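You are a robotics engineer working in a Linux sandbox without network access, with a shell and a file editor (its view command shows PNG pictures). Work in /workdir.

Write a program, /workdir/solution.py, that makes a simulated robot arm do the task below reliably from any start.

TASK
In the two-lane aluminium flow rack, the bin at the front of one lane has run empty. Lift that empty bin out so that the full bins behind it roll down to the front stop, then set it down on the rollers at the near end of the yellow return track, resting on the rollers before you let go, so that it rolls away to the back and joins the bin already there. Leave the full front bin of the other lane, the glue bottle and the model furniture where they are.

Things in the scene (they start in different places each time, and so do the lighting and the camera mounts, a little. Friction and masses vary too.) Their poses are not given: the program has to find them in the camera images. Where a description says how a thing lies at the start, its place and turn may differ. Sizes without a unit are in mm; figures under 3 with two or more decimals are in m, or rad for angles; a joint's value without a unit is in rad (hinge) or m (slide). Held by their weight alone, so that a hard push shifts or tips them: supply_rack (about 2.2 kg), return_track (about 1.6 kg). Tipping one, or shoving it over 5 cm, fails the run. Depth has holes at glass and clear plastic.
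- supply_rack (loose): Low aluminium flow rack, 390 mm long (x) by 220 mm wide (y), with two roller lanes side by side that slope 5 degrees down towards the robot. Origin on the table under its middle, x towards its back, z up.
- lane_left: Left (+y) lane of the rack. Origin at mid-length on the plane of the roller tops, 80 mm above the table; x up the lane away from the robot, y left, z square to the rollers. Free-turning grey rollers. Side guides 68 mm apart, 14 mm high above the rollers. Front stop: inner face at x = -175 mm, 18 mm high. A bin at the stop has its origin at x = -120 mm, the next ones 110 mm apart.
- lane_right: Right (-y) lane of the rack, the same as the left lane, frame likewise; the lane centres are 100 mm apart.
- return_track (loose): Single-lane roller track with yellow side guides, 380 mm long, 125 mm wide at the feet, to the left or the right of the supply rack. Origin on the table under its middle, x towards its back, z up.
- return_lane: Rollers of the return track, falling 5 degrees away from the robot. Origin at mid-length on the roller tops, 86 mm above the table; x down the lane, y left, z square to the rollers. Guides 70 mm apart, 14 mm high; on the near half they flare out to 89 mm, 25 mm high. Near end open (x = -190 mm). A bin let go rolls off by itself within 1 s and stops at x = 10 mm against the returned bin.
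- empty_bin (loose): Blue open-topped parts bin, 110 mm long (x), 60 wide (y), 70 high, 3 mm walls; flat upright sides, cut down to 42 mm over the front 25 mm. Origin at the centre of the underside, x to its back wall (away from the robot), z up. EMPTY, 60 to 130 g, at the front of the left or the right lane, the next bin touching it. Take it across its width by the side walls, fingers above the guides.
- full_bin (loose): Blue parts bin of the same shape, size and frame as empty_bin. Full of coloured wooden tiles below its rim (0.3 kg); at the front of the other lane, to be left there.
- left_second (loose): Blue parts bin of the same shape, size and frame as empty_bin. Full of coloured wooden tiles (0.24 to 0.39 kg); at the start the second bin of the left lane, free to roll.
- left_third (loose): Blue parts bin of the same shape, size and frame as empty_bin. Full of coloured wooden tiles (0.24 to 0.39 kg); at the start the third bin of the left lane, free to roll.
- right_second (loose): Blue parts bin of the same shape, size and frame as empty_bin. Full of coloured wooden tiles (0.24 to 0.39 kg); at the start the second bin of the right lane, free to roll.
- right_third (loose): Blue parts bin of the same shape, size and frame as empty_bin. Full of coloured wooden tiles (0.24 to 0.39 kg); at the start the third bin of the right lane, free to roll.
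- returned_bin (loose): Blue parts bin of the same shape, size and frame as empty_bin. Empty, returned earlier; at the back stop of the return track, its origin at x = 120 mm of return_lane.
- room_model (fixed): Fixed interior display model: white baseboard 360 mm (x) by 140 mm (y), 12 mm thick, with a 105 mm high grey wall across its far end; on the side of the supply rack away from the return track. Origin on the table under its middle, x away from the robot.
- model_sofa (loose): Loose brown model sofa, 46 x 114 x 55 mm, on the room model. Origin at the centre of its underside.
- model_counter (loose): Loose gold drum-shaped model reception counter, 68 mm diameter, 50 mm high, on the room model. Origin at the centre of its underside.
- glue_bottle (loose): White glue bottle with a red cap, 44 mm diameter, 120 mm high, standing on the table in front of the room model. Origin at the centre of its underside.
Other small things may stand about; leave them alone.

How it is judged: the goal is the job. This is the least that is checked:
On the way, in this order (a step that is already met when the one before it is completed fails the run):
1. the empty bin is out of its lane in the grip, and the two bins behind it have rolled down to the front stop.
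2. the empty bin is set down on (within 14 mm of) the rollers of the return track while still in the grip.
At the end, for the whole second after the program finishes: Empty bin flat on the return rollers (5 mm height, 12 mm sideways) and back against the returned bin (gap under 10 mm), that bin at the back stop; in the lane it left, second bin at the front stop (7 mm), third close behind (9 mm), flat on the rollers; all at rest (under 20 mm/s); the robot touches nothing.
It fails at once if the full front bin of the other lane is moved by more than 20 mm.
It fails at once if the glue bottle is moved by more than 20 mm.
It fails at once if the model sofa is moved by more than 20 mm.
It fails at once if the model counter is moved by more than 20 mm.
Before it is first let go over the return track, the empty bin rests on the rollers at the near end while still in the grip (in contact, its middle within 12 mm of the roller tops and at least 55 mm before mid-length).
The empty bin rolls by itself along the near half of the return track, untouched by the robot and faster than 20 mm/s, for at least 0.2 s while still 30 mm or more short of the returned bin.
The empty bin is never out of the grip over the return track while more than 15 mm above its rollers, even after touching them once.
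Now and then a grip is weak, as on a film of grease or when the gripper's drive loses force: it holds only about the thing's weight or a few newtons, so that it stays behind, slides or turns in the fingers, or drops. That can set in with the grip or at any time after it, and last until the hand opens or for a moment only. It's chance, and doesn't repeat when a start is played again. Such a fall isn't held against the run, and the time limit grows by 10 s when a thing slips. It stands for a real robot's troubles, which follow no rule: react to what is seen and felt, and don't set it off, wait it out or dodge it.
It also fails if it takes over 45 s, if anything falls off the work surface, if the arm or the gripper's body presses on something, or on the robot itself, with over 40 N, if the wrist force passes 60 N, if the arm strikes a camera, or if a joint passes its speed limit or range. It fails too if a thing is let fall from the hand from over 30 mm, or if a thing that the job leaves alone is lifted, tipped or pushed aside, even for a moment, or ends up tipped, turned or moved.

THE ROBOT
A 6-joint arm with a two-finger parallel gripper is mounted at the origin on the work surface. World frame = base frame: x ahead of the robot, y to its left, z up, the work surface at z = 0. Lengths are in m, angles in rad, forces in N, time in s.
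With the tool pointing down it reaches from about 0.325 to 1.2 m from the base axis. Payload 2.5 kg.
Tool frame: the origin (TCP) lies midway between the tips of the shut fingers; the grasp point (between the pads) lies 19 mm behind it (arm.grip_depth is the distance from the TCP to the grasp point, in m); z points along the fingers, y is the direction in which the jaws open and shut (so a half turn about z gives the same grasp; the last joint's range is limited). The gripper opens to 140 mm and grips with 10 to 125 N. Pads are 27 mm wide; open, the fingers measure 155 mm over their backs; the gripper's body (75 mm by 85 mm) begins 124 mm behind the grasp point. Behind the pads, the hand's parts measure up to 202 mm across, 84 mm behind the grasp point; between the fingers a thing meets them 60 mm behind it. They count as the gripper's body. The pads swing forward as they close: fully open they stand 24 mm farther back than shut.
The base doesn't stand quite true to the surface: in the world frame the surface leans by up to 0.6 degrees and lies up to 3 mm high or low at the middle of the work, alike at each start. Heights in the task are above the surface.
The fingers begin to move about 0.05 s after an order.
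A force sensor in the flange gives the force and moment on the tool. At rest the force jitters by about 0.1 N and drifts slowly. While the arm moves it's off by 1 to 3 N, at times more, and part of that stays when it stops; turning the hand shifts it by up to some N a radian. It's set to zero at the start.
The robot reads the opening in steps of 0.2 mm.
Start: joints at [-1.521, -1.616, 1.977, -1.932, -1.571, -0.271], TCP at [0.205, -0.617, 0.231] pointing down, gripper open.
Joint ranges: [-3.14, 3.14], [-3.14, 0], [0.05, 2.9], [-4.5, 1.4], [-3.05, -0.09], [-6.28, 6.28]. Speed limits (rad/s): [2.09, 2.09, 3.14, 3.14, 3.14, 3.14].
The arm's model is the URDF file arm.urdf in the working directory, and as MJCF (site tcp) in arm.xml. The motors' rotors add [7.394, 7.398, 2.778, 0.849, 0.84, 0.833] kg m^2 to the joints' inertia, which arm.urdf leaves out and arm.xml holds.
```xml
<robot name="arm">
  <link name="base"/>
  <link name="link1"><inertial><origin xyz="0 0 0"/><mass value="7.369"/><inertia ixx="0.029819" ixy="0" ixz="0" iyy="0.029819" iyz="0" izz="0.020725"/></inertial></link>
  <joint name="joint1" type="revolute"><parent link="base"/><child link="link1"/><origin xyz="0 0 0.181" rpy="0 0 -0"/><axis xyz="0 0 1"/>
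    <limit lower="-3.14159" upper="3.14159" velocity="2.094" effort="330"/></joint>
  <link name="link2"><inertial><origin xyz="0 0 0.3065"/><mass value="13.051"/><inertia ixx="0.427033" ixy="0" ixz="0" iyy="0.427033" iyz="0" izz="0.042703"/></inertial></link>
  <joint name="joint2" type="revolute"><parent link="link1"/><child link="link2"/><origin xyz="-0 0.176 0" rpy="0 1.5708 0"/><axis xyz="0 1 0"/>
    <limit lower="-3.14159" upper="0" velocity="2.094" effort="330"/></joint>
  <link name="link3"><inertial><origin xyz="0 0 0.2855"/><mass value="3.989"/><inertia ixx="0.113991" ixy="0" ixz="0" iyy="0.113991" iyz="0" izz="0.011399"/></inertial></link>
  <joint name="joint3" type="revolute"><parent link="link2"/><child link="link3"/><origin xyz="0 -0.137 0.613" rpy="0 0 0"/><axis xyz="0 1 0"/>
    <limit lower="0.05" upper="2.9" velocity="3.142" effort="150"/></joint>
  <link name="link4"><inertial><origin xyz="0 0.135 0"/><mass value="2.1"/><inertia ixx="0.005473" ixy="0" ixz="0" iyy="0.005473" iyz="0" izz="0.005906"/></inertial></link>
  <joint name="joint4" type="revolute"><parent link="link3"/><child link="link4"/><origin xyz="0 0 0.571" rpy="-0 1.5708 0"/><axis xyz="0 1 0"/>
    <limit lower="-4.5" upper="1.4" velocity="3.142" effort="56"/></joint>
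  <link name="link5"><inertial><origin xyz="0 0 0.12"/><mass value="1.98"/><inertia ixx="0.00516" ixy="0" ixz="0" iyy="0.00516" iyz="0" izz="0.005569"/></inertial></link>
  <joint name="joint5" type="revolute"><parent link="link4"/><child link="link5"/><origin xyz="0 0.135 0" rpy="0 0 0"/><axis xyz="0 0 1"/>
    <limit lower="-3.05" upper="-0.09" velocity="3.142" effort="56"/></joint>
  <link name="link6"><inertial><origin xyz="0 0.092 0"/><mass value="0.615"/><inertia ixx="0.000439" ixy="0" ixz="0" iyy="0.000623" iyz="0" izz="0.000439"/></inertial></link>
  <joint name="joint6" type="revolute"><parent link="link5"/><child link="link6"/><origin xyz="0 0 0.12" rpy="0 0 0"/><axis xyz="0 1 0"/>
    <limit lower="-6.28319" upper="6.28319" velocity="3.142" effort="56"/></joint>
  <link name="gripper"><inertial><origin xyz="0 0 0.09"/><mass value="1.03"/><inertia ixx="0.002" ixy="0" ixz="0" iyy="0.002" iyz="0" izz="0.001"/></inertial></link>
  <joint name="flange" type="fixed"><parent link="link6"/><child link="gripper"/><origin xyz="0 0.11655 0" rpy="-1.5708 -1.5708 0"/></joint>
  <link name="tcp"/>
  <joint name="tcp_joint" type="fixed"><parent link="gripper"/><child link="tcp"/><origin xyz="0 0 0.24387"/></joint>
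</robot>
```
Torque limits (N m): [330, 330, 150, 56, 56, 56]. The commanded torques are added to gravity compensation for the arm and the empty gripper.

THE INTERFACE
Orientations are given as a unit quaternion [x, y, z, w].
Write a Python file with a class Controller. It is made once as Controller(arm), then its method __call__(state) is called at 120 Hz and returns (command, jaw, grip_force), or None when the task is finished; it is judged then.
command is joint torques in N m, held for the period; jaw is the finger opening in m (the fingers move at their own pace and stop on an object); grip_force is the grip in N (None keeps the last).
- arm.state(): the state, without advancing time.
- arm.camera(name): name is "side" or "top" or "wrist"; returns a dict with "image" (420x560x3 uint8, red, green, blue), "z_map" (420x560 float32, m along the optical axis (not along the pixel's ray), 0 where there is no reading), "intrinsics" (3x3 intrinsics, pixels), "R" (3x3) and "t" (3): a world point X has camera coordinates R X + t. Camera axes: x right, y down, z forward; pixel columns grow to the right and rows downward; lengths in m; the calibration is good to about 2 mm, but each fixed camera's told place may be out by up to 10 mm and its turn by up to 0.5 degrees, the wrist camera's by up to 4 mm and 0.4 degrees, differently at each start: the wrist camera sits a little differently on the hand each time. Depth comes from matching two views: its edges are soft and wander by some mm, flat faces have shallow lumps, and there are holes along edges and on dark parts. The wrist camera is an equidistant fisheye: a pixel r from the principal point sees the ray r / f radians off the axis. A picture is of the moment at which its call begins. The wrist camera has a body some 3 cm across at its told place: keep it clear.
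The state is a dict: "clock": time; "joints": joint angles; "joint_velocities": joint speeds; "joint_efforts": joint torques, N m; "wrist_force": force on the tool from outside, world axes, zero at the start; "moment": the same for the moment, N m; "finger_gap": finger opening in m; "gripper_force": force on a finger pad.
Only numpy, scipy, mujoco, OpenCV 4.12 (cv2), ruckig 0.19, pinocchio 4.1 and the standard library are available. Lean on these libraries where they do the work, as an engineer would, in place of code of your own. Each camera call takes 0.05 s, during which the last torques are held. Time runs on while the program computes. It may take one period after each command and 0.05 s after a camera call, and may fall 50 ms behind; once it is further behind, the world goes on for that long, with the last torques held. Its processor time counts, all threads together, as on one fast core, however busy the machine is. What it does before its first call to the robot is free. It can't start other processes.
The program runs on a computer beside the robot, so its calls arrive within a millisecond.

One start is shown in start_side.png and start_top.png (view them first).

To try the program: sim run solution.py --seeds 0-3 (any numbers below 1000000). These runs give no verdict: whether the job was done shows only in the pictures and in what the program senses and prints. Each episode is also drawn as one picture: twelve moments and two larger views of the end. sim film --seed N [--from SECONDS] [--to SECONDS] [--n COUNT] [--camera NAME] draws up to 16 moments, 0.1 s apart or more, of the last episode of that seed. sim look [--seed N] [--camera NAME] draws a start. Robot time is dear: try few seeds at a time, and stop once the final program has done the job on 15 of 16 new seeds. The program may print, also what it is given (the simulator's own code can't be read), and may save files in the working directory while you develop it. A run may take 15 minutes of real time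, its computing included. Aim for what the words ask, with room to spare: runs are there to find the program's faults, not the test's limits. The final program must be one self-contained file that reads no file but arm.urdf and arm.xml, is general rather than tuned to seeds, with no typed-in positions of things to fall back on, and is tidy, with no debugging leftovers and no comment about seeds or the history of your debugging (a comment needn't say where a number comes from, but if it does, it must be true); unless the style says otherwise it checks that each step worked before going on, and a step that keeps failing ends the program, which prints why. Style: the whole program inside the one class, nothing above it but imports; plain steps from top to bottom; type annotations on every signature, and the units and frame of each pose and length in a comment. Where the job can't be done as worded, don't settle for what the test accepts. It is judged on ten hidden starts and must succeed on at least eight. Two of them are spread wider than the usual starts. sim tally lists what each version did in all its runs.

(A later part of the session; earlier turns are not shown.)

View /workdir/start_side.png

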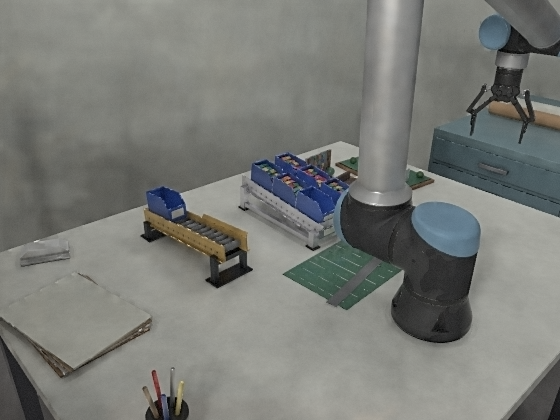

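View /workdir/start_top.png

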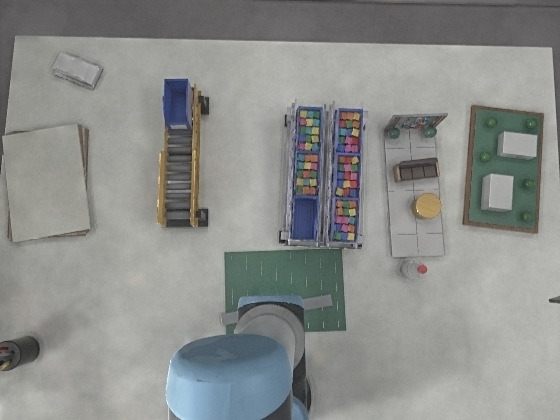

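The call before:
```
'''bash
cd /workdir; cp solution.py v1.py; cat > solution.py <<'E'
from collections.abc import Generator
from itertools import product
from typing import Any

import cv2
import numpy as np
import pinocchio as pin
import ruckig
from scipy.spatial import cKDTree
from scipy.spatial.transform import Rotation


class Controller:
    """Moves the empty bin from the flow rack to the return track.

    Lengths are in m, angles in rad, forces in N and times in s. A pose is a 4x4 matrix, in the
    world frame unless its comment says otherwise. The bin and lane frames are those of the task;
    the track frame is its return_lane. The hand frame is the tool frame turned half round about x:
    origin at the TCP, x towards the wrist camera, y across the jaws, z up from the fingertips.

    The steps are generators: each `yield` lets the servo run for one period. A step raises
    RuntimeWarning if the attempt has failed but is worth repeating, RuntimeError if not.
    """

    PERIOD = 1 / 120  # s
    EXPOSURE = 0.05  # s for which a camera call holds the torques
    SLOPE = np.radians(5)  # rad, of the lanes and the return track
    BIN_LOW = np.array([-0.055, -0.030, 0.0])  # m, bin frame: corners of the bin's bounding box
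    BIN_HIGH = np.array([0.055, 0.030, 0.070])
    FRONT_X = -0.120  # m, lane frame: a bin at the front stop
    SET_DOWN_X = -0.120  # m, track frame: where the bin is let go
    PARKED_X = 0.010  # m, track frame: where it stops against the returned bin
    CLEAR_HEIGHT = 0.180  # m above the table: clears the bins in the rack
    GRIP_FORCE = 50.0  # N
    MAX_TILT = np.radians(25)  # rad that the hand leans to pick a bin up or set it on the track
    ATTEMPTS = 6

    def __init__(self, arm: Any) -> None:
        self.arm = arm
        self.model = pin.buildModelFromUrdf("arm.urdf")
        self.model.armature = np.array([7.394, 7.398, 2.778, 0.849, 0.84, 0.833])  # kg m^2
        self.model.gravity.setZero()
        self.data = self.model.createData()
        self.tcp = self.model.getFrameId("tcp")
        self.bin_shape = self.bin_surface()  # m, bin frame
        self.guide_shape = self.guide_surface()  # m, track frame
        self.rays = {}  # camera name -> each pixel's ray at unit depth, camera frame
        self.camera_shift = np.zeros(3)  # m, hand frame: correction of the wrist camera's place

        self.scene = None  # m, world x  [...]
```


    def check_upright(self) -> None:
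        """Checks that the bin is held by its side walls, square enough to be set on the track."""
        if self.held[1, 1] < 0.9 or self.held[2, 2] < np.cos(self.MAX_TILT):
            raise RuntimeWarning("the bin must be stood on the table and gripped anew")

    def carry_to_track(self) -> Generator:
        """Carries the bin level to the near end of the track and down to just above the guides."""
        above = self.track @ self.pose(x=self.SET_DOWN_X, z=0.032)
        yield from self.carry(self.raised(above, max(self.lowest(self.bin) - self.lowest(above), 0.0)))
        self.check_upright()
        yield from self.carry(above)

    def set_on_rollers(self) -> Generator:
        """Lowers the bin until it is felt or seen to rest flat on the rollers."""
        goal = self.track @ self.pose(x=self.SET_DOWN_X)
        for _ in range(3):
            self.check_upright()
            if (yield from self.lower(goal, 0.006)):
                error = np.linalg.inv(goal) @ self.bin  # pose of the bin in its goal frame
                if abs(error[2, 3]) < 0.005 and abs(error[1, 3]) < 0.006 and error[2, 2] > np.cos(0.06):
                    return
            yield from self.carry(goal @ self.pose(z=0.02))
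        raise RuntimeWarning("the bin does not seat on the return rollers")

    def let_go(self, opening: float = 0.0) -> Generator:
        """Opens the fingers clear of the bin, or to `opening` (m), and draws the hand back."""
        self.jaw = opening or self.grip_width + 0.02
        self.held = None
        yield from self.wait_for_jaw()
        yield from self.travel(self.hand() @ self.pose(z=0.075))

    def check_parked(self) -> Generator:
        """Watches the bin roll down the track and come to rest against the returned bin."""
        parked = self.track @ self.pose(x=self.PARKED_X)
        yield from self.travel(self.track @ self.pose(x=-0.08, z=0.13))
        before = None  # pose of the bin in the previous picture
        for _ in range(10):
            seen = self.refit_bin((yield from self.look()), parked)
            if seen is not None and before is not None and not self.differ(before, seen):
                self.bin = seen
                if np.all(np.abs(self.local(seen[:3, 3], parked)) < (0.008, 0.010, 0.005)):
                    return
            before = seen
            yield from self.pause(0.25)
        raise RuntimeWarning("the bin has not rolled up to the returned bin")

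    # ------------------------------------------------------------------ recovery

    def free_hand(self) -> Generator:
        """Ends a failed attempt with the bin at rest and the empty hand above the bins."""
        yield from self.stop()
        if self.held is not None and self.state["finger_gap"] > self.grip_width - 0.005:
            try:
                yield from self.stand_on_table()
            except RuntimeWarning as setback:
                print(f"At {self.state['clock']:.1f} s: {setback}.")
                yield from self.stop()
        if self.held is not None:
            yield from self.let_go(0.14 if self.grip_width > 0.1 else 0.09)
        hand = self.hand()
        hand[2, 3] = max(hand[2, 3], self.table_z + self.CLEAR_HEIGHT)
        yield from self.travel(hand)

    def stand_on_table(self) -> Generator:
        """Sets the bin on a free patch of table, turned so far that it settles towards upright."""
        turn = np.clip(-np.arctan2(self.held[0, 2], self.held[2, 2]), -1.05, 1.05)  # rad, hand pitch
        goal = self.free_spot(turn)
        level = self.table_z + self.CLEAR_HEIGHT  # m, world
        here = self.hand() @ self.held
        yield from self.carry(self.raised(here, max(level - self.lowest(here), 0.0)))
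        yield from self.carry(self.pose(z=self.CLEAR_HEIGHT) @ goal)
        yield from self.carry(self.pose(z=0.025) @ goal)
        yield from self.lower(goal, 0.012)

    def free_spot(self, turn: float) -> np.ndarray:
        """The nearest pose of the held bin on bare table, the hand pitched by `turn` (rad).

        The hand leans away from the robot's base, which keeps the wrist high.
        """
        spots = [self.pose(yaw=bearing) @ self.pose(x=radius)
                 for bearing in np.arange(-1.6, 1.61, 0.06) for radius in (0.40, 0.46, 0.52)]
        spots = np.array(spots)
        order = np.argsort(np.linalg.norm(spots[:, :2, 3] - self.hand()[:2, 3], axis=1))
        table, things = self.scene[self.scene[:, 2] < 0.012], self.scene[self.scene[:, 2] >= 0.012]
        for spot in spots[order]:
            hand = spot @ self.pose(z=0.02, yaw=np.pi if turn < -0.3 else 0.0, pitch=turn)
            if (self.inside(things, spot, (-0.09, -0.1, 0), (0.12, 0.1, 1)).sum() < 5
                    and self.inside(things, hand, (-0.1, -0.11, 0.05), (0.1, 0.11, 0.45)).sum() < 5
                    and self.inside(table, spot, (-0.09, -0.1, -1), (0.12, 0.1, 1)).sum() > 1500):
                goal = hand @ self.held
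                goal[:2, 3] += spot[:2, 3] - (goal @ self.pose(z=0.035))[:2, 3]
                return self.pose(z=self.table_z - self.lowest(goal)) @ goal
        raise RuntimeError("there is no free patch of table to put the bin on")

    def blue_patch(self, view: dict) -> np.ndarray:
        """Points (m, world) of the largest solid blue patch in plan, the returned bin aside.

        Of a full bin only thin rims are blue from above, so this patch is the empty bin.
        """
        cell = 0.004  # m
        blue = view["points"][view["blue"]]  # m, world
        blue = blue[self.inside(blue, self.pose(*self.hand()[:2, 3]), (-0.4, -0.4, -0.02), (0.4, 0.4, 0.27))
                    & ~self.inside(blue, self.track, (0.063, -0.045, -0.02), (0.2, 0.045, 0.08))]
        cells = ((blue[:, :2] - self.hand()[:2, 3] + 0.4) / cell).astype(int)
        plan = np.zeros((201, 201), np.uint8)
        plan[cells[:, 0], cells[:, 1]] = 1
        solid = cv2.morphologyEx(plan, cv2.MORPH_OPEN, cv2.getStructuringElement(cv2.MORPH_ELLIPSE, (7, 7)))
        _, labels, stats, _ = cv2.connectedComponentsWithStats(solid)
        if len(stats) < 2 or stats[1:, cv2.CC_STAT_AREA].max() < 80:
            raise RuntimeWarning("the empty bin is not in sight")
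        patch = np.uint8(labels == 1 + stats[1:, cv2.CC_STAT_AREA].argmax())
        return blue[cv2.dilate(patch, np.ones((3, 3)))[cells[:, 0], cells[:, 1]] > 0]

    def fit_tumbled_bin(self, view: dict) -> Generator:
        """Returns the pose of the empty bin, whichever way up it lies."""
        points = self.blue_patch(view)  # m, world
        (x, y), _, angle = cv2.minAreaRect(np.float32(points[:, :2]))  # m, world; degrees
        top = np.percentile(points[:, 2], 98)  # m, world
        best, best_score = None, 0.45
        for turn in Rotation.create_group("O").as_matrix():
            guess = self.pose(x, y, top - np.abs(turn[2]) @ (self.BIN_HIGH - self.BIN_LOW) / 2, np.radians(angle))
            guess[:3, :3] = guess[:3, :3] @ turn
            guess = guess @ self.pose(z=-0.035)
            for reach in (0.03, 0.01):  # m
                guess, explained = self.fit(self.bin_shape, points, view["eye"], guess, reach, count=200)
            score = explained - 3 * self.bin_match(view, guess)[1]
            if score > best_score:
                best, best_score = guess, score
            yield
        seen = None if best is None else self.refit_bin(view, best)
        if seen is None:
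            raise RuntimeWarning("the pose of the fallen bin is unclear")
        return seen

    # ------------------------------------------------------------------ handling the bin

    def hover(self, rise: float = 0.0) -> Generator:
        """Brings the wrist camera over the bin's last known place, `rise` (m) higher than usual."""
        x, y, z = (self.bin @ self.pose(z=0.035))[:3, 3]  # m, world: the middle of the bin
        hand = self.lane.copy()
        hand[:3, 3] = max(x - 0.005, 0.3), y, max(z + 0.075, self.table_z + self.CLEAR_HEIGHT) + rise
        yield from self.travel(hand, speed=0.45)

    def choose_grasp(self, view: dict) -> tuple[np.ndarray, float, float]:
        """The first grasp with room for the hand: hand pose, width gripped (m) and opening (m).

        The bin is taken by its side walls. Only a fallen one may be taken by its ends.
        """
        points = view["points"][~view["own_hand"]]  # m, world
        points = points[self.inside(points, self.bin, (-0.25,) * 3, (0.25,) * 3)
                        & ~self.inside(points, self.bin, self.BIN_LOW - 0.006, self.BIN_HIGH + 0.006)]
        points = points[points[:, 2] > self.lowest(self.bin) - 0.02][::2]
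        surface = self.bin_shape[0] @ self.bin[:3, :3].T + self.bin[:3, 3]  # m, world
        # Bin axis between the pads, the bin's width there (m), how far the TCP goes below the bin's
        # top (m), and the places to grip (m, bin frame).
        by_sides = (1, 0.060, 0.042, [(x, 0, 0.03) for x in (0.004, -0.015, 0.025)])
        by_ends = (0, 0.110, 0.058, [(0, 0, 0.026)])
        for axis, width, depth, places in (by_sides, by_ends) if self.bin[2, 2] > -0.5 else (by_ends, by_sides):
            if abs(self.bin[2, axis]) > 0.64:
                continue
            for sign, lean, place, room in product((1, -1), (1, 0), places, (0.013, 0.008)):
                across = sign * self.bin[:3, axis]
                forward = np.cross(across, (0, 0, 1)) / np.hypot(*across[:2])
                grasp = self.bin @ self.pose(*place)
                grasp[:3, :3] = np.c_[forward, across, np.cross(forward, across)]
                pitch = np.arctan2(self.bin[:3, 2] @ grasp[:3, 0], self.bin[:3, 2] @ grasp[:3, 2])  # rad
                grasp = grasp @ self.pose(pitch=lean * np.clip(pitch, -self.MAX_TILT, self.MAX_TILT))
                between = self.local(surface, grasp)  # m, hand frame
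                grasp = grasp @ self.pose(z=between[np.abs(between[:, 0]) < 0.02, 2].max() - depth)
                opening = width + 2 * room  # m
                if self.count_in_hand(points, grasp, width, opening) < 12 and self.reachable(grasp):
                    return grasp, width, opening
        raise RuntimeWarning("there is no room for the fingers round the bin")

    def count_in_hand(self, points: np.ndarray, hand: np.ndarray, width: float, opening: float) -> int:
        """How many points (m, world) the hand would meet in coming down to the pose `hand` with the
        fingers at `opening` (m) and closing them on `width` (m)."""
        x, y, z = self.local(points, hand).T  # m, hand frame
        tips = 0.024 * (width / 0.14) ** 2.4  # m by which the fingertips stand behind the TCP
        pads = (abs(x) < 0.016) & (abs(y) > opening / 2 - 0.002) & (abs(y) < opening / 2 + 0.010) & (z > tips - 0.003)
        links = (abs(x) < 0.024) & (abs(y) < opening / 2 + 0.036) & (z > tips + 0.062)
        body = (x > -0.048) & (x < 0.048) & (abs(y) < 0.07) & (z > 0.135)
        camera = (abs(x - 0.067) < 0.025) & (abs(y) < 0.04) & (z > 0.195)
        return int(np.sum(pads | links | body | camera))

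    def watch(self) -> Generator:
        """Measures how the bin lies in the hand and returns the picture; fails if it is gone."""
        view = yield from self.look()
        self.bin = view["hand"] @ self.held
        self.check_grip()
        seen = self.refit_bin(view, self.bin)
        if seen is None:
            raise RuntimeWarning("the bin is no longer seen between the fingers")
        self.bin, self.held = seen, np.linalg.inv(view["hand"]) @ seen
        return view

    def check_grip(self) -> None:
        if abs(self.state["finger_gap"] - self.grip_width) > 0.005:
            self.bin = self.hand() @ self.held
            raise RuntimeWarning("the bin is not in the grip")

    def carry(self, goal: np.ndarray) -> Generator:
        """Brings the held bin to the pose `goal`, making up for any sliding in the fingers."""
        free = self.state["wrist_force"]  # N, world axes
        planned = self.held  # pose, hand frame
        self.start_move(goal @ np.linalg.inv(planned))
        while self.moving():
            next_look = self.state["clock"] + 0.1  # s
            while self.moving() and self.state["clock"] < next_look:
                yield
                self.check_grip()
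                if np.linalg.norm(self.state["wrist_force"] - free) > 15.0:
                    raise RuntimeWarning("the bin or the hand touched something on the way")
            yield from self.watch()
            if self.differ(planned, self.held):
                print(f"At {self.state['clock']:.1f} s: the bin has shifted in the fingers; making up for it.")
                planned = self.held
                self.start_move(goal @ np.linalg.inv(planned), straight=False)

    def lower(self, goal: np.ndarray, beyond: float) -> Generator:
        """Lowers the bin gently to the pose `goal` and at most `beyond` (m) past it.

        Returns whether it met support: it pushed back, or slid up between weak fingers.
        """
        yield from self.move(self.pose(z=beyond + 0.002) @ goal @ np.linalg.inv(self.held), speed=0.1, limit=6.0)
        yield from self.watch()
        before = self.bin[2, 3] - self.hand()[2, 3]  # m, world z of the bin relative to the TCP
        free = yield from self.move(self.pose(z=-beyond) @ goal @ np.linalg.inv(self.held), speed=0.015, limit=3.0)
        yield from self.watch()
        return not free or self.bin[2, 3] - self.hand()[2, 3] > before + 0.001

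    def wait_for_jaw(self) -> Generator:
        """Waits until the fingers have reached their opening or stopped on something."""
        yield from self.pause(0.0 if abs(self.state["finger_gap"] - self.jaw) < 0.001 else 0.1)
        while abs(self.state["finger_gap"] - self.jaw) > 0.001:
            gap = self.state["finger_gap"]  # m
            yield from self.pause(0.04)
            if abs(self.state["finger_gap"] - gap) < 0.0005:
                return

    # ------------------------------------------------------------------ seeing

    def look(self, name: str = "wrist") -> Generator:
        """Takes a picture with the named camera and returns it, developed."""
        self.hold = self.PERIOD + self.EXPOSURE
        yield
        view = dict(self.arm.camera(name), hand=self.hand())
        self.hold = self.PERIOD
        self.state = self.arm.state()
        return self.develop(view, name)

    def develop(self, view: dict, name: str) -> dict:
        """Adds the camera's place and the depth points (both m, world), and masks for the points."""
        depth = view["z_map"]  # m, along the optical axis
        if name not in self.rays:
            rows, columns = np.indices(depth.shape)
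            rays = np.dstack([columns, rows, np.ones_like(rows)]) @ np.linalg.inv(view["intrinsics"]).T
            if name == "wrist":
                angle = np.maximum(np.linalg.norm(rays[..., :2], axis=2, keepdims=True), 1e-9)  # rad
                rays[..., :2] *= np.tan(angle) / angle
            self.rays[name] = rays
        valid = depth > 0
        view["eye"] = -view["R"].T @ view["t"] + view["hand"][:3, :3] @ self.camera_shift
        view["points"] = (self.rays[name][valid] * depth[valid][:, None]) @ view["R"] + view["eye"]
        hsv = cv2.cvtColor(view["image"], cv2.COLOR_RGB2HSV)
        view["blue_image"] = cv2.inRange(hsv, (104, 90, 25), (125, 255, 255)) > 0
        view["blue"] = view["blue_image"][valid]
        view["yellow"] = cv2.inRange(hsv, (16, 80, 50), (33, 255, 255))[valid] > 0
        near = np.zeros(depth.shape, np.uint8)
        near[valid] = self.local(view["points"], view["hand"])[:, 2] > 0
        view["own_hand"] = cv2.dilate(near, np.ones((9, 9)))[valid] > 0
        return view

    def match_plan(self, layers: list[tuple[np.ndarray, list[tuple]]]) -> Generator:
        """Slides and turns a floor plan over points (m, world); returns its best pose and score.

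        Each layer is a set of points and the boxes that score them: centre x, y and half length,
        half width (m, plan frame), and weight. A score of 1 means that every box is full.
        """
        cell = 0.005  # m
        xs, ys = np.arange(0.1, 1.1, cell), np.arange(-0.8, 0.8, cell)  # m, world
        maps = [np.float32(np.histogram2d(p[:, 0], p[:, 1], (xs, ys))[0] > 0) for p, _ in layers]
        dx, dy = (np.indices((91, 91)) - 45) * cell  # m, world axes
        best, best_score = np.eye(4), -np.inf
        for yaw in np.radians(np.arange(-45, 46, 1.5)):
            u, v = dx * np.cos(yaw) + dy * np.sin(yaw), dy * np.cos(yaw) - dx * np.sin(yaw)  # m, plan frame
            score, full = 0, 0
            for occupied, (_, boxes) in zip(maps, layers):
                plan = np.float32(sum(w * ((abs(u - x) < a) & (abs(v - y) < b)) for x, y, a, b, w in boxes))
                score = score + cv2.filter2D(occupied, -1, plan, borderType=cv2.BORDER_CONSTANT)
                full += plan[plan > 0].sum()
            i, j = np.unravel_index(score.argmax(), score.shape)
            if score[i, j] / full > best_score:
                best = self.pose(xs[i] + cell / 2, ys[j] + cell / 2, yaw=yaw)
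                best_score = score[i, j] / full
            yield
        return best, best_score

    def fit(self, shape: tuple[np.ndarray, np.ndarray], points: np.ndarray, eye: np.ndarray,
            guess: np.ndarray, reach: float, count: int = 700) -> tuple[np.ndarray, float]:
        """Robust point-to-plane fit of a shape to at most `count` points seen from `eye` (m, world).

        `reach` (m) is how far out the pose `guess` may be. Returns the fitted pose and the share
        of the points that lie on the shape.
        """
        if len(points) < 30:
            return guess, 0.0
        points = points[np.linspace(0, len(points) - 1, min(count, len(points))).astype(int)]
        surface, normals = shape  # m, shape frame
        facing = np.einsum("ij,ij->i", self.local(eye, guess) - surface, normals) > 0
        surface, normals = surface[facing], normals[facing]
        tree = cKDTree(surface, balanced_tree=False)
        damping = np.diag([1.0] * 3 + [0.003] * 3) * len(points) * 0.002
        pose = guess
        for scale in np.r_[np.geomspace(reach, 0.003, 10), 0.003, 0.003]:  # m
            seen = self.local(points, pose)  # m, shape frame
            distance, nearest = tree.query(seen)
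            offset = seen - surface[nearest]
            off_shape = distance > 0.004  # such points pull the shape straight towards them
            direction = np.where(off_shape[:, None], offset / np.maximum(distance, 1e-9)[:, None], normals[nearest])
            residual = np.einsum("ij,ij->i", offset, direction)
            weight = 1 / (1 + (residual / scale) ** 2) ** 2
            jacobian = np.c_[direction, np.cross(seen, direction)]
            step = np.linalg.solve(jacobian.T * weight @ jacobian + damping, jacobian.T @ (weight * residual))
            pose = pose @ pin.exp6(step).homogeneous
        return pose, 1 - off_shape.mean()

    def refit_bin(self, view: dict, guess: np.ndarray) -> np.ndarray | None:
        """The pose of an empty bin near the pose `guess`, or None if the picture shows none."""
        blue = view["points"][view["blue"]]  # m, world
        for reaches in ((0.01,), (0.03, 0.01)):  # m
            pose = guess
            for reach in reaches:
                near = blue[self.inside(blue, pose, self.BIN_LOW - reach, self.BIN_HIGH + reach)]
                pose, explained = self.fit(self.bin_shape, near, view["eye"], pose, reach)
            seen, seen_through = self.bin_match(view, pose)
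            if explained > 0.6 and seen > 0.45 and seen_through < 0.07:
                return pose
        return None

    def bin_match(self, view: dict, pose: np.ndarray) -> tuple[float, float]:
        """Shares of a bin's faces at `pose` that the wrist camera sees, and that it sees through."""
        surface, normals = self.bin_shape  # m, bin frame
        sight = surface @ pose[:3, :3].T + pose[:3, 3] - view["eye"]  # m, world axes
        facing = -np.einsum("ij,ij->i", sight, normals @ pose[:3, :3].T) / np.linalg.norm(sight, axis=1)
        sight, weight = sight[facing > 0] @ view["R"].T, facing[facing > 0]  # m, camera frame
        pixels = cv2.fisheye.projectPoints(sight[None], np.zeros(3), np.zeros(3), view["intrinsics"], np.zeros(4))[0]
        depth = view["z_map"]  # m, along the optical axis
        columns, rows = np.clip(np.rint(pixels[0]).astype(int), 0, np.array(depth.shape[::-1]) - 1).T
        behind = depth[rows, columns] - sight[:, 2]  # m by which the reading lies behind the face
        seen = (np.abs(behind) < 0.005) & view["blue_image"][rows, columns]
        return np.average(seen, weights=weight), np.average(behind > 0.01, weights=weight)

    def note_queue(self, view: dict) -> None:
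        """Notes whether the picture shows the last full bin in its new place, bare rollers behind."""
        points = self.local(view["points"], self.lane)  # m, lane frame
        x, _, z = points[self.inside(points, np.eye(4), (-0.02, -0.02, -0.1), (0.2, 0.02, 0.08))].T
        if np.sum(z > 0.055) > 50 and np.sum((x > 0.06) & (z < 0.01)) > 20:
            tail = np.percentile(x[z > 0.055], 99)  # m, x in the lane frame
            self.queue_advanced = tail < self.FRONT_X + 0.165 + 0.007

    # ------------------------------------------------------------------ moving

    def pause(self, duration: float) -> Generator:
        end = self.state["clock"] + duration  # s
        while self.state["clock"] < end:
            yield

    def travel(self, goal: np.ndarray, speed: float = 0.35) -> Generator:
        """Moves the hand through free space to the pose `goal` at up to `speed` (m/s)."""
        if not (yield from self.move(goal, speed)):
            raise RuntimeWarning("the hand touched something on the way")

    def move(self, goal: np.ndarray, speed: float = 0.35, limit: float = 20.0) -> Generator:
        """Moves the hand straight to the pose `goal` at up to `speed` (m/s).

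        Stops and returns False if the wrist force changes by more than `limit` (N).
        """
        free = self.state["wrist_force"]  # N, world axes
        self.start_move(goal, speed)
        while self.moving():
            yield
            if np.linalg.norm(self.state["wrist_force"] - free) > limit:
                yield from self.stop()
                return False
        return True

    def start_move(self, goal: np.ndarray, speed: float = 0.35, straight: bool = True) -> None:
        """Sets the hand off towards the pose `goal` at up to `speed` (m/s), within the joint limits.

        If not `straight`, each coordinate gets there as soon as it can.
        """
        request = ruckig.InputParameter(6)
        target = np.r_[goal[:3, 3], Rotation.from_matrix(goal[:3, :3]).as_euler("ZYX")]  # m and rad, world
        if self.path is not None:
            yaw = self.on_path(self.path, np.inf)[0][3]  # rad, world
            nearest = np.unwrap([yaw, target[3]])[1]
            target[3] = nearest if abs(nearest) < 4.2 else target[3]
        request.target_position = target
        request.max_acceleration = [1.2] * 3 + [4.0] * 3  # m/s^2, rad/s^2
        request.max_jerk = [10.0] * 3 + [30.0] * 3  # m/s^3, rad/s^3
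        request.synchronization = ruckig.Synchronization.Phase if straight else ruckig.Synchronization.No
        for pace in (1.0, 0.7, 0.5, 0.3):
            request.max_velocity = pace * np.array([speed] * 3 + [1.8, 1.0, 1.0])  # m/s, rad/s
            path = self.plan(request)
            if self.within_limits(path):
                self.path, self.path_start = path, self.state["clock"]
                return
        raise RuntimeWarning("the arm cannot make the next move")

    def stop(self) -> Generator:
        request = ruckig.InputParameter(6)
        request.control_interface = ruckig.ControlInterface.Velocity
        request.max_acceleration = [3.0] * 3 + [10.0] * 3  # m/s^2, rad/s^2
        request.max_jerk = [100.0] * 3 + [300.0] * 3  # m/s^3, rad/s^3
        self.path, self.path_start = self.plan(request), self.state["clock"]
        while self.moving():
            yield

    def plan(self, request: ruckig.InputParameter) -> ruckig.Trajectory:
        """A path for the hand that carries on smoothly from the present one."""
        if self.path is None:
            request.current_position = request.target_position
        else:
            request.current_position, request.current_velocity, request.current_acceleration = self.on_path(
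                self.path, self.state["clock"] - self.path_start)
        path = ruckig.Trajectory(6)
        ruckig.Ruckig(6).calculate(request, path)
        return path

    def within_limits(self, path: ruckig.Trajectory) -> bool:
        """Whether the joints stay in range and well under their speed limits along a path."""
        q, step = self.q, max(path.duration, 0.1) / 20  # rad, s
        for time in np.arange(21) * step:
            previous, q = q, self.joints_for(self.pose(*self.on_path(path, time)[0]), q)
            too_fast = time > 0 and np.any(np.abs(q - previous) / step > 0.75 * self.model.velocityLimit)
            if too_fast or not self.in_range(q):
                return False
        return True

    def reachable(self, hand: np.ndarray) -> bool:
        """Whether a hand pose keeps the fingers and the wrist well away from the base."""
        wrist = hand @ self.pose(z=0.36)
        return np.hypot(*hand[:2, 3]) > 0.27 and np.hypot(*wrist[:2, 3]) > 0.25

    def in_range(self, q: np.ndarray) -> bool:
        return bool(np.all((q > self.model.lowerPositionLimit + 0.05) & (q < self.model.upperPositionLimit - 0.05)))

    @staticmethod
    def on_path(path: ruckig.Trajectory, time: float) -> tuple[list[float], list[float], list[float]]:
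        """The hand's coordinates (m and rad, world) and their two rates, `time` (s) into a path."""
        if time >= path.duration:
            return path.at_time(path.duration)[0], [0.0] * 6, [0.0] * 6
        return path.at_time(time)

    def moving(self) -> bool:
        return self.state["clock"] < self.path_start + self.path.duration

    def servo(self) -> np.ndarray:
        """Computed-torque control along the path; returns joint torques (N m)."""
        state = self.arm.state()
        times = state["clock"] - self.path_start + np.array([0, 0.5, 1]) * self.hold  # s
        now, middle, end = (self.joints_for(self.pose(*self.on_path(self.path, t)[0]), self.q) for t in times)  # rad
        self.q = now
        speed = (4 * middle - 3 * now - end) / self.hold  # rad/s
        acceleration = 4 * (now - 2 * middle + end) / self.hold ** 2  # rad/s^2
        error = now - state["joints"]  # rad
        self.error_sum += error * self.PERIOD
        bandwidth = 30.0 if self.hold == self.PERIOD else 10.0  # rad/s
        acceleration += bandwidth ** 2 * error + 1.8 * bandwidth * (speed - state["joint_velocities"])
        acceleration += 5000.0 * self.error_sum
        return pin.rnea(self.model, self.data, state["joints"], speed, acceleration).copy()

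    def hand(self) -> np.ndarray:
        """The measured pose of the hand."""
        pin.framesForwardKinematics(self.model, self.data, self.state["joints"])
        return self.data.oMf[self.tcp].homogeneous * [1, -1, -1, 1]

    def joints_for(self, hand: np.ndarray, q: np.ndarray) -> np.ndarray:
        """Joint angles (rad) for a hand pose, found from the nearby angles `q`."""
        tool = pin.SE3(hand * [1, -1, -1, 1])
        for _ in range(4):
            pin.framesForwardKinematics(self.model, self.data, q)
            error = pin.log6(self.data.oMf[self.tcp].actInv(tool)).vector
            q = q + np.linalg.solve(pin.computeFrameJacobian(self.model, self.data, q, self.tcp), error)
        return q

    # ------------------------------------------------------------------ geometry

    @staticmethod
    def pose(x: float = 0.0, y: float = 0.0, z: float = 0.0,
             yaw: float = 0.0, pitch: float = 0.0, roll: float = 0.0) -> np.ndarray:
        """A pose from a shift (m) and turns (rad) about z, the new y and the new x."""
        return pin.SE3(pin.rpy.rpyToMatrix(roll, pitch, yaw), np.array([x, y, z], float)).homogeneous

    def raised(self, pose: np.ndarray, rise: float) -> np.ndarray:
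        """A pose shifted by `rise` (m) square to the supply lane's rollers."""
        return self.pose(*(rise * self.lane[:3, 2])) @ pose

    def lowest(self, pose: np.ndarray) -> float:
        """World z (m) of the lowest point of a bin at `pose`."""
        return (self.bin_shape[0] @ pose[2, :3]).min() + pose[2, 3]

    @staticmethod
    def differ(first: np.ndarray, second: np.ndarray) -> bool:
        """Whether two poses are over 3 mm or 0.05 rad apart."""
        turn = np.linalg.norm(pin.log3(first[:3, :3].T @ second[:3, :3]))  # rad
        return np.linalg.norm(first[:3, 3] - second[:3, 3]) > 0.003 or turn > 0.05

    @staticmethod
    def local(points: np.ndarray, frame: np.ndarray) -> np.ndarray:
        """Points (m) expressed in the frame whose pose is `frame`."""
        return (points - frame[:3, 3]) @ frame[:3, :3]

    def inside(self, points: np.ndarray, frame: np.ndarray, low: Any, high: Any) -> np.ndarray:
        """Which points lie in the box with corners `low` and `high` (m, in `frame`)."""
        points = self.local(points, frame)
        return np.all((points > low) & (points < high), axis=1)

    @staticmethod
    def faces(rectangles: list[tuple]) -> tuple[np.ndarray, np.ndarray]:
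        """Points (m) and normals on rectangles, each given by two corners (mm) and its normal."""
        points, normals = [], []
        for low, high, normal in rectangles:
            axes = [np.linspace(a, b, int(np.ceil((b - a) / 3)) + 1) for a, b in zip(low, high)]  # mm
            points.append(np.stack(np.meshgrid(*axes), -1).reshape(-1, 3) / 1000)
            normals.append(np.tile(np.array(normal, float), (len(points[-1]), 1)))
        return np.vstack(points), np.vstack(normals)

    def bin_surface(self) -> tuple[np.ndarray, np.ndarray]:
        """Points (m) and normals on the inside, outside and rim of a bin, in the bin frame."""
        rectangles = [((-52, -27, 3), (52, 27, 3), (0, 0, 1)), ((-55, -30, 0), (55, 30, 0), (0, 0, -1)),
                      ((-55, -30, 0), (-55, 30, 42), (-1, 0, 0)), ((-52, -27, 3), (-52, 27, 42), (1, 0, 0)),
                      ((55, -30, 0), (55, 30, 70), (1, 0, 0)), ((52, -27, 3), (52, 27, 70), (-1, 0, 0)),
                      ((48, -27, 70), (54, 27, 70), (0, 0, 1))]  # mm, bin frame
        for side in (1, -1):
            rectangles += [((-55, 30 * side, 0), (55, 30 * side, 70), (0, side, 0)),
                           ((-52, 27 * side, 3), (52, 27 * side, 70), (0, -side, 0))]
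        points, normals = self.faces(rectangles)
        below_cut = points[:, 2] <= np.interp(points[:, 0], (-0.055, -0.030), (0.0421, 0.0701))
        return points[below_cut], normals[below_cut]

    def guide_surface(self) -> tuple[np.ndarray, np.ndarray]:
        """Points (m) and normals on the return track's guides, in the track frame."""
        rectangles = []  # mm, track frame
        for side in (1, -1):
            rectangles += [((-190, 35 * side, -5), (190, 35 * side, 14), (0, -side, 0)),
                           ((0, 37 * side, 14), (190, 37 * side, 14), (0, 0, 1))]
            for y, z in np.linspace((35, 14), (44.5, 25), 6):
                rectangles.append(((-190, y * side, z), (0, y * side, z), (0, -0.757 * side, 0.654)))
        return self.faces(rectangles)
E
cat > mock.py <<'E'
"""Own offline mock-up of the cell, for trying drop recovery."""
import sys,numpy as np,mujoco,cv2,pickle,io,contextlib,importlib,traceback
from scipy.spatial.transform import Rotation as Ro
cv2.setNumThreads(1)
def box(p,s,c,extra=''): return f'<geom type="box" pos="{p[0]} {p[1]} {p[2]}" size="{s[0]} {s[1]} {s[2]}" rgba="{c[0]} {c[1]} {c[2]} 1" {extra}/>'
BLUE=(.2,.28,.62); GR=(.6,.6,.6); YE=(.75,.62,.25); DK=(.2,.2,.2)
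def T(x=0,y=0,z=0,yaw=0,pitch=0,roll=0):
    M=np.eye(4); M[:3,:3]=Ro.from_euler('ZYX',[yaw,pitch,roll]).as_matrix(); M[:3,3]=x,y,z; return M
def pq(M): q=Ro.from_matrix(M[:3,:3]).as_quat(); return f'pos="{M[0,3]} {M[1,3]} {M[2,3]}" quat="{q[3]} {q[0]} {q[1]} {q[2]}"'
def binx(n,M,mass,full,rng):
    g=box((0,0,.0015),(.055,.03,.0015),BLUE)+box((-.0535,0,.021),(.0015,.03,.021),BLUE)+box((.0535,0,.035),(.0015,.03,.035),BLUE)+box((.051,0,.0685),(.004,.03,.0015),BLUE)
    for s in(1,-1): g+=f'<geom type="mesh" mesh="side" pos="0 {s*.0285} 0" rgba="{BLUE[0]} {BLUE[1]} {BLUE[2]} 1"/>'
    if full:
        g+=box((0,0,.02),(.051,.026,.018),(.3,.2,.1))
        for i in range(6):
            for j in range(3):
                c=[(.8,.2,.2),(.2,.6,.3),(.8,.75,.3),(.85,.4,.6),(.85,.45,.2),(.25,.3,.7),(.3,.65,.65)][rng.integers(7)]
                g+=box((-.043+i*.0172,(j-1)*.0175,.04+(.012 if i else 0)+rng.uniform(-.003,.003)),(.008,.008,.003),c,'contype="0" conaffinity="0"')
    return f'<body name="{n}" {pq(M)}><freejoint/><inertial pos=".004 0 .026" mass="{mass}" diaginertia="{mass*.001} {mass*.0018} {mass*.0018}"/>{g}</body>'
def rollers(w):
    return ''.join(f'<body pos="{x} 0 -.0095"><joint axis="0 1 0" damping="2e-6" armature="1e-6"/><geom type="capsule" size=".0095 {w-.008}" euler="1.5708 0 0" mass=".01" rgba=".45 .45 .45 1" contype="2" conaffinity="1"/></body>' for x in np.linspace(-.168,.175,14))
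class Arm:
    grip_depth=.0188
    def __init__(s,seed,slip,place=None):
        rng=s.rng=np.random.default_rng(seed); side=rng.choice([-1,1]); s.k=rng.integers(2); s.slip=slip; s.place=place
        ry=.08 if side<0 else rng.uniform(-.1,0); s.rack=T(rng.uniform(.52,.62),ry+rng.uniform(-.02,.02),0,rng.uniform(-.17,.17)); trk=T(rng.uniform(.51,.63),ry+side*rng.uniform(.26,.39),0,rng.uniform(-.14,.14))
        s.lanes=[s.rack@T(0,y,.08,0,-np.radians(5)) for y in(.05,-.05)]; s.trk=trk@T(0,0,.086,0,np.radians(5))
        S='contype="2" conaffinity="1"'
        w=box((.45,0,-.02),(.65,.8,.02),(.75,.75,.73))+f'<geom type="cylinder" size=".095 .09" pos="0 0 .09" rgba=".2 .2 .2 1" contype="2" conaffinity="1"/>'
        w+=box((.6,ry-side*.27,.006),(.18,.07,.006),(.9,.9,.9),S)+box((.775,ry-side*.27,.06),(.004,.07,.055),GR,S)+f'<geom type="cylinder" size=".022 .06" pos=".37 {ry-side*.25} .06" rgba=".9 .9 .9 1" {S}/>'+box((.62,-.62,.025),(.16,.09,.025),(.2,.4,.25),S)+box((.6,.65,.008),(.15,.1,.008),GR,S)
        for L in s.lanes:
            w+=f'<body {pq(L)}>'+rollers(.033)+''.join(box((0,q*.036,-.006),(.195,.002,.02),GR,S) for q in(1,-1))+box((-.177,0,0),(.002,.034,.018),GR,S)+'</body>'
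        w+=f'<body {pq(s.rack)}>'+''.join(box((a*.18,b*.1,.03+a*.012),(.01,.01,.03+a*.012),GR,S) for a in(1,-1) for b in(1,-1))+''.join(box((0,b*.1,.025),(.18,.008,.008),GR,S) for b in(1,-1))+'</body>'
        w+=f'<body {pq(s.trk)}>'+rollers(.034)+''.join(box((0,q*.037,-.006),(.19,.002,.02),YE,S)+box((-.095,q*.0405,.0188),(.095,.001,.0073),YE,S+f' euler="{-q*.712} 0 0"') for q in(1,-1))+box((.177,0,0),(.002,.034,.018),DK,S)+'</body>'
        w+=f'<body {pq(trk)}>'+''.join(box((a*.16,0,.002),(.02,.0625,.002),DK,S)+box((a*.16,0,.025-a*.006),(.008,.04,.025-a*.006),DK,S) for a in(1,-1))+'</body>'
        for i,L in enumerate(s.lanes):
            for j in range(3):
                e=i==s.k and j==0; w+=binx('empty' if e else f'b{i}{j}',L@T(-.12+j*.1102,rng.uniform(-.002,.002),.0002),rng.uniform(.06,.13) if e else rng.uniform(.24,.39),not e,rng)
        w+=binx('ret',s.trk@T(.12,0,.0002),.09,False,rng)
        x=open('arm.xml').read().replace('<body name=','<body gravcomp="1" name=')
        g=box((0,0,.05),(.0375,.0425,.05),DK,'name="body"')+'<geom name="cam" type="sphere" size=".015" pos=".067 -.011 .02" group="3"/>'
        for q,n in((1,'l'),(-1,'r')):
            g+=f'<body gravcomp="1" pos="0 0 .24387"><joint name="f{n}" type="slide" axis="0 {q} 0" range="0 .07" armature="1" damping="0"/><joint name="z{n}" type="slide" axis="0 0 -1" armature="1"/><inertial pos="0 0 0" mass=".001" diaginertia="1e-6 1e-6 1e-6"/>'+box((0,q*.00375,-.035),(.0135,.00375,.035),DK,f'name="pad{n}" priority="1" friction=".8" solref=".005 1" contype="4" conaffinity="3"')+box((0,q*.016,-.105),(.014,.014,.033),DK,f'name="link{n}" contype="4" conaffinity="3"')+'</body>'
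        x=x.replace('<site name="tcp"',g+'<site name="tcp"').replace('<worldbody>',f'<option timestep="{1/720}" cone="elliptic" impratio="10" integrator="implicitfast" noslip_iterations="0"/><default><geom friction="{rng.uniform(.3,.6)}" solref=".006 1"/></default><asset><mesh name="side" vertex="'+' '.join(f'{a} {b} {c}' for a,c in((-.055,0),(.055,0),(.055,.07),(-.03,.07),(-.055,.042)) for b in(-.0015,.0015))+'"/></asset><equality><joint joint1="fl" joint2="fr" solref=".004 1"/><joint joint1="zl" joint2="fl" polycoef="0 0 2.5 34 0" solref=".004 1"/><joint joint1="zr" joint2="fr" polycoef="0 0 2.5 34 0" solref=".004 1"/></equality><worldbody>').replace('</worldbody>',w+'</worldbody>')
        m=s.m=mujoco.MjModel.from_xml_string(x); d=s.d=mujoco.MjData(m)
        d.qpos[:10]=[-1.521,-1.616,1.977,-1.932,-1.571,-.271,.07,.024,.07,.024]; mujoco.mj_forward(m,d)
        s.tau=np.zeros(6); s.jaw=.14; s.gf=50; s.hist=[.14]*6; s.F=np.zeros(3); s.pf=0; s.tg=None; s.weak=False; s.done_slip=False; s.peak=0; s.spd=0; s.ev=[]
        s.hg={m.geom(n).id for n in('body','cam','padl','padr','linkl','linkr')}; s.pads=[m.geom('padl').id,m.geom('padr').id]; s.eb=m.body('empty').id
        o=pickle.load(open('d/start_0.pkl','rb')); s.K={n:o[n]['intrinsics'] for n in o}; s.topR,s.topt=o['top']['R'],o['top']['t']
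        s.werr=T(*rng.uniform(-.0025,.0025,3),*rng.uniform(-.004,.004,3)); s.terr=T(*rng.uniform(-.006,.006,3),*rng.uniform(-.005,.005,3)); s.other=s.bp(f'b{1-s.k}0'); s.omax=0; s.frames=[]; s.hit=set()
    def bp(s,n):
        b=s.d.body(n); M=np.eye(4); M[:3,3]=b.xpos; M[:3,:3]=b.xmat.reshape(3,3); return M
    def step(s):
        m,d=s.m,s.d; s.hist.append(s.jaw); jaw=s.hist.pop(0)
        if s.tg is None and s.pf>20: s.tg=d.time
        if s.slip and s.tg is not None and not s.done_slip:
            t0,dur,k,mode=s.slip
            s.weak=d.time>s.tg+t0
            if s.weak and (d.time>s.tg+t0+dur or jaw>.05): s.weak=False; s.done_slip=True
        gf=s.gf; mu=.8
        if s.weak:
            hold=k*m.body_mass[s.eb]*9.81
            if mode: mu=hold/2/gf
            else: gf=hold/2/mu
        m.geom_friction[s.pads,0]=mu
        if s.place is not None and s.tg is not None and d.time>s.tg+2.4:
            a=m.jnt_qposadr[m.body_jntadr[s.eb]]; M=s.place(s); q=Ro.from_matrix(M[:3,:3]).as_quat(); d.qpos[a:a+7]=*M[:3,3],q[3],*q[:3]; s.place=None
        for _ in range(6):
            d.qfrc_applied[:6]=s.tau
            v=np.clip((jaw/2-d.qpos[6])*40,-.12,.12); f=np.clip(500*(v-d.qvel[6]),-gf if s.pf>0 or abs(d.qvel[6])<.02 else -20,50); d.qfrc_applied[[6,8]]=f
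            mujoco.mj_step(m,d)
        F=np.zeros(3); pf=0; f6=np.zeros(6)
        for i in range(d.ncon):
            c=d.contact[i]; a,b=c.geom1 in s.hg,c.geom2 in s.hg
            if a!=b:
                mujoco.mj_contactForce(m,d,i,f6); F+=(1 if b else -1)*c.frame.reshape(3,3).T@f6[:3]
                if s.pads[0] in(c.geom1,c.geom2): pf+=f6[0]
                ob=m.geom_bodyid[c.geom2 if a else c.geom1]; hg=c.geom1 if a else c.geom2
                if f6[0]>1 and (ob!=s.eb or hg not in s.pads): s.hit.add(m.geom(hg).name+':'+(m.body(ob).name or 'static'))
        s.F=.5*s.F+.5*F; s.pf=pf; s.peak=max(s.peak,np.linalg.norm(s.F)); s.spd=max(s.spd,(abs(d.qvel[:6])/[2.09,2.09,3.14,3.14,3.14,3.14]).max())
        s.omax=max(s.omax,np.linalg.norm(s.bp(f'b{1-s.k}0')[:3,3]-s.other[:3,3]))
    def state(s):
        d=s.d; return dict(clock=round(d.time,6),joints=d.qpos[:6].copy(),joint_velocities=d.qvel[:6].copy(),wrist_force=s.F+s.rng.normal(0,.25,3),moment=np.zeros(3),finger_gap=d.qpos[6]+d.qpos[8],gripper_force=s.pf)
    def camera(s,n):
        m,d=s.m,s.d; K=s.K[n]; C=np.eye(4)
        if n=='top': C[:3,:3]=s.topR.T; C[:3,3]=-s.topR.T@s.topt; true=C@s.terr
        else:
            H=np.eye(4); H[:3,3]=d.site_xpos[0]; H[:3,:3]=d.site_xmat[0].reshape(3,3); C[:3,3]=.06705,-.01125,-.22388; c,sn=np.cos(.2045),np.sin(.2045); C[:3,:3]=[[0,-c,-sn],[1,0,0],[0,-sn,c]]; C=H@C; true=C@s.werr
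        v,u=np.mgrid[:210,:280]*2+.5; x=(u-K[0,2])/K[0,0]; y=(v-K[1,2])/K[1,1]
        if n=='wrist': r=np.hypot(x,y)+1e-9; k=np.tan(r)/r; x=x*k; y=y*k
        ray=np.stack([x,y,x*0+1],-1).reshape(-1,3); nr=np.linalg.norm(ray,axis=1); N=len(ray); gid=np.zeros(N,np.int32); dist=np.zeros(N); nm=np.zeros(N*3)
        mujoco.mj_multiRay(m,d,true[:3,3].copy(),((ray/nr[:,None])@true[:3,:3].T).ravel(),np.array([1,1,1,0,0,0],np.uint8),True,-1,gid,dist,nm,N,5.)
        z=np.where(gid<0,2.,dist/nr).reshape(210,280).astype(np.float32); col=np.where(gid[:,None]<0,.3,m.geom_rgba[gid,:3])*(.7+.3*abs(nm.reshape(-1,3)[:,2:]))
        z=cv2.GaussianBlur(cv2.resize(z,(560,420),interpolation=cv2.INTER_LINEAR),(0,0),.7); z+=s.rng.normal(0,.0005 if n=='wrist' else .002,z.shape).astype(np.float32); z[s.rng.random(z.shape)<.01]=0
        im=cv2.resize((col.reshape(210,280,3)*255).astype(np.uint8),(560,420))
        s.frames.append((d.time,im[::2,::2]))
        for _ in range(6): s.step()
        return dict(image=im,z_map=z,intrinsics=K,R=C[:3,:3].T,t=-C[:3,:3].T@C[:3,3])
def desc(M): return (M[:3,3]*1e3).round().tolist(),'up',M[2,:3].round(2).tolist()
def episode(a):
    seed,slip,place=a
    import solution
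    arm=Arm(seed,slip,PLACES[place] if place else None); out=io.StringIO()
    class C(solution.Controller):
        def choose_grasp(c,view):
            E=np.linalg.inv(arm.bp('empty'))@c.bin
            print('   %.1f bin at'%arm.d.time,*desc(np.linalg.inv(arm.rack)@arm.bp('empty')),'err mm',(E[:3,3]*1e3).round().tolist(),'deg %.0f'%np.degrees(Ro.from_matrix(E[:3,:3]).magnitude()))
            return super().choose_grasp(view)
    with contextlib.redirect_stdout(out):
        try:
            c=C(arm)
            while arm.d.time<55:
                r=c(arm.state())
                if r is None: break
                arm.tau,arm.jaw,arm.gf=r; arm.step()
        except Exception: print(traceback.format_exc())
    E=np.linalg.inv(arm.trk)@arm.bp('empty'); Q=np.linalg.inv(arm.lanes[arm.k])@arm.bp(f'b{arm.k}1')
    ok=abs(E[0,3]-.01)<.01 and abs(E[1,3])<.012 and abs(E[2,3])<.005 and abs(Q[0,3]+.12)<.007 and arm.omax<.02 and 'Done' in out.getvalue() and arm.peak<60
    fr=arm.frames; idx=np.linspace(0,len(fr)-1,30).astype(int); ims=[cv2.putText(fr[i][1][...,::-1].copy(),'%.1f'%fr[i][0],(3,15),0,.5,(0,0,255)) for i in idx]
    cv2.imwrite(f'd/mock_{seed}.png',np.vstack([np.hstack(ims[i*6:i*6+6]) for i in range(5)]))
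    return ok,f'== {seed} {np.round(slip,2).tolist() if slip else place} {"OK" if ok else "FAIL"} t={arm.d.time:.1f} peak={arm.peak:.0f} spd={arm.spd:.2f} other={arm.omax*1e3:.1f} hits={sorted(arm.hit)} end={desc(np.linalg.inv(arm.rack)@arm.bp("empty")) if not ok else ""}\n'+out.getvalue()
def mid(s,**k):
    p=(s.rack[:3,3]+s.trk[:3,3])/2; sg=np.sign(s.trk[1,3]-s.rack[1,3]); return T(p[0]-.13,p[1]+sg*.025,.062,s.rng.uniform(-3,3),**k)@T(0,0,-.035)
PLACES=dict(up=lambda s:mid(s),side=lambda s:mid(s,roll=1.5708),down=lambda s:mid(s,roll=3.1416),end=lambda s:mid(s,pitch=1.5708))
if __name__=='__main__':
    from multiprocessing import Pool
    mode=sys.argv[1]; seeds=[int(x) for x in sys.argv[2].split(',')] if ',' in sys.argv[2] or '-' not in sys.argv[2] else range(int(sys.argv[2].split('-')[0]),int(sys.argv[2].split('-')[1])+1); jobs=[]
    for sd in seeds:
        r=np.random.default_rng(sd+999)
        sl=(r.uniform(0,5),r.choice([99,99,.15]),r.choice([.5,.9,1.1,3]),r.integers(2)) if mode=='slip' else (r.uniform(.8,3.6),99,.4,r.integers(2)) if mode=='drop' else None
        jobs.append((sd,sl,list(PLACES)[sd%4] if mode=='place' else None))
    n=0
    with Pool(4) as p:
        for ok,t in p.imap(episode,jobs): print(t.replace('Done: the queue has rolled down and the empty bin has joined the returned one.\n',''),end='',flush=True); n+=ok
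    print(n,'of',len(jobs))
E
export OMP_NUM_THREADS=1 OPENBLAS_NUM_THREADS=1; time python mock.py none 0-3
```

```text
== 0 None FAIL t=55.0 peak=10 spd=0.63 other=0.3 hits=[] end=([143.0, 346.0, 85.0], 'up', [-0.09, -0.0, 1.0])
   5.5 bin at [-120.0, -48.0, 70.0] up [0.09, -0.0, 1.0] err mm [-1.0, -0.0, 2.0] deg 0
At 16.0 s: the bin has not rolled up to the returned bin.
   16.6 bin at [143.0, 346.0, 85.0] up [-0.09, 0.0, 1.0] err mm [1.0, -0.0, 2.0] deg 0
At 26.4 s: the bin has not rolled up to the returned bin.
   27.0 bin at [143.0, 345.0, 85.0] up [-0.09, -0.0, 1.0] err mm [0.0, -0.0, 2.0] deg 0
At 36.8 s: the bin has not rolled up to the returned bin.
   37.4 bin at [143.0, 345.0, 85.0] up [-0.09, 0.0, 1.0] err mm [-0.0, -0.0, 2.0] deg 0
At 47.1 s: the bin has not rolled up to the returned bin.
   47.8 bin at [143.0, 346.0, 85.0] up [-0.09, -0.0, 1.0] err mm [0.0, -0.0, 2.0] deg 0
== 1 None FAIL t=26.0 peak=13 spd=0.47 other=0.3 hits=[] end=([-103.0, -287.0, 85.0], 'up', [-0.09, -0.0, 1.0])
   4.0 bin at [-120.0, -51.0, 70.0] up [0.09, 0.0, 1.0] err mm [-1.0, 0.0, -0.0] deg 0
At 13.9 s: the bin has not rolled up to the returned bin.
   14.5 bin at [-103.0, -287.0, 85.0] up [-0.09, -0.0, 1.0] err mm [4.0, 0.0, -1.0] deg 0
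At 17.0 s: the bin is no longer seen between the fingers.
At 19.6 s: the pose of the fallen bin is unclear.
At 21.7 s: the pose of the fallen bin is unclear.
At 23.8 s: the pose of the fallen bin is unclear.
At 25.9 s: the pose of the fallen bin is unclear.
Giving up: the bin is not returned after 6 attempts.
== 2 None FAIL t=21.0 peak=13 spd=0.58 other=0.3 hits=[] end=([-120.0, 52.0, 70.0], 'up', [0.09, 0.0, 1.0])
   5.1 bin at [-120.0, 49.0, 70.0] up [0.09, 0.0, 1.0] err mm [3.0, 1.0, 0.0] deg 0
At 7.2 s: the bin is no longer seen between the fingers.
   7.8 bin at [-120.0, 50.0, 70.0] up [0.09, 0.0, 1.0] err mm [2.0, 1.0, 0.0] deg 0
At 9.9 s: the bin is no longer seen between the fingers.
   10.5 bin at [-120.0, 50.0, 70.0] up [0.09, -0.0, 1.0] err mm [3.0, 0.0, 0.0] deg 0
At 12.7 s: the bin is no longer seen between the fingers.
   13.2 bin at [-120.0, 50.0, 70.0] up [0.09, 0.0, 1.0] err mm [3.0, 0.0, 0.0] deg 0
At 15.3 s: the bin is no longer seen between the fingers.
   15.9 bin at [-120.0, 51.0, 70.0] up [0.09, -0.0, 1.0] err mm [3.0, 1.0, 0.0] deg 0
At 18.0 s: the bin is no longer seen between the fingers.
   18.6 bin at [-120.0, 51.0, 70.0] up [0.09, 0.0, 1.0] err mm [2.0, 0.0, 0.0] deg 0
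At 20.7 s: the bin is no longer seen between the fingers.
Giving up: the bin is not returned after 6 attempts.
== 3 None FAIL t=29.2 peak=12 spd=0.60 other=0.3 hits=[] end=([-72.0, 310.0, 85.0], 'up', [-0.09, 0.0, 1.0])
   5.1 bin at [-120.0, 51.0, 70.0] up [0.09, -0.0, 1.0] err mm [-1.0, -0.0, 1.0] deg 0
At 15.1 s: the bin has not rolled up to the returned bin.
   17.7 bin at [-72.0, 311.0, 85.0] up [-0.09, 0.0, 1.0] err mm [4.0, -0.0, 0.0] deg 1
At 20.2 s: the bin is no longer seen between the fingers.
At 22.9 s: the pose of the fallen bin is unclear.
At 25.0 s: the pose of the fallen bin is unclear.
At 27.1 s: the pose of the fallen bin is unclear.
At 29.2 s: the pose of the fallen bin is unclear.
Giving up: the bin is not returned after 6 attempts.
0 of 4

real	0m25.874s
user	1m1.887s
sys	0m0.640s
```

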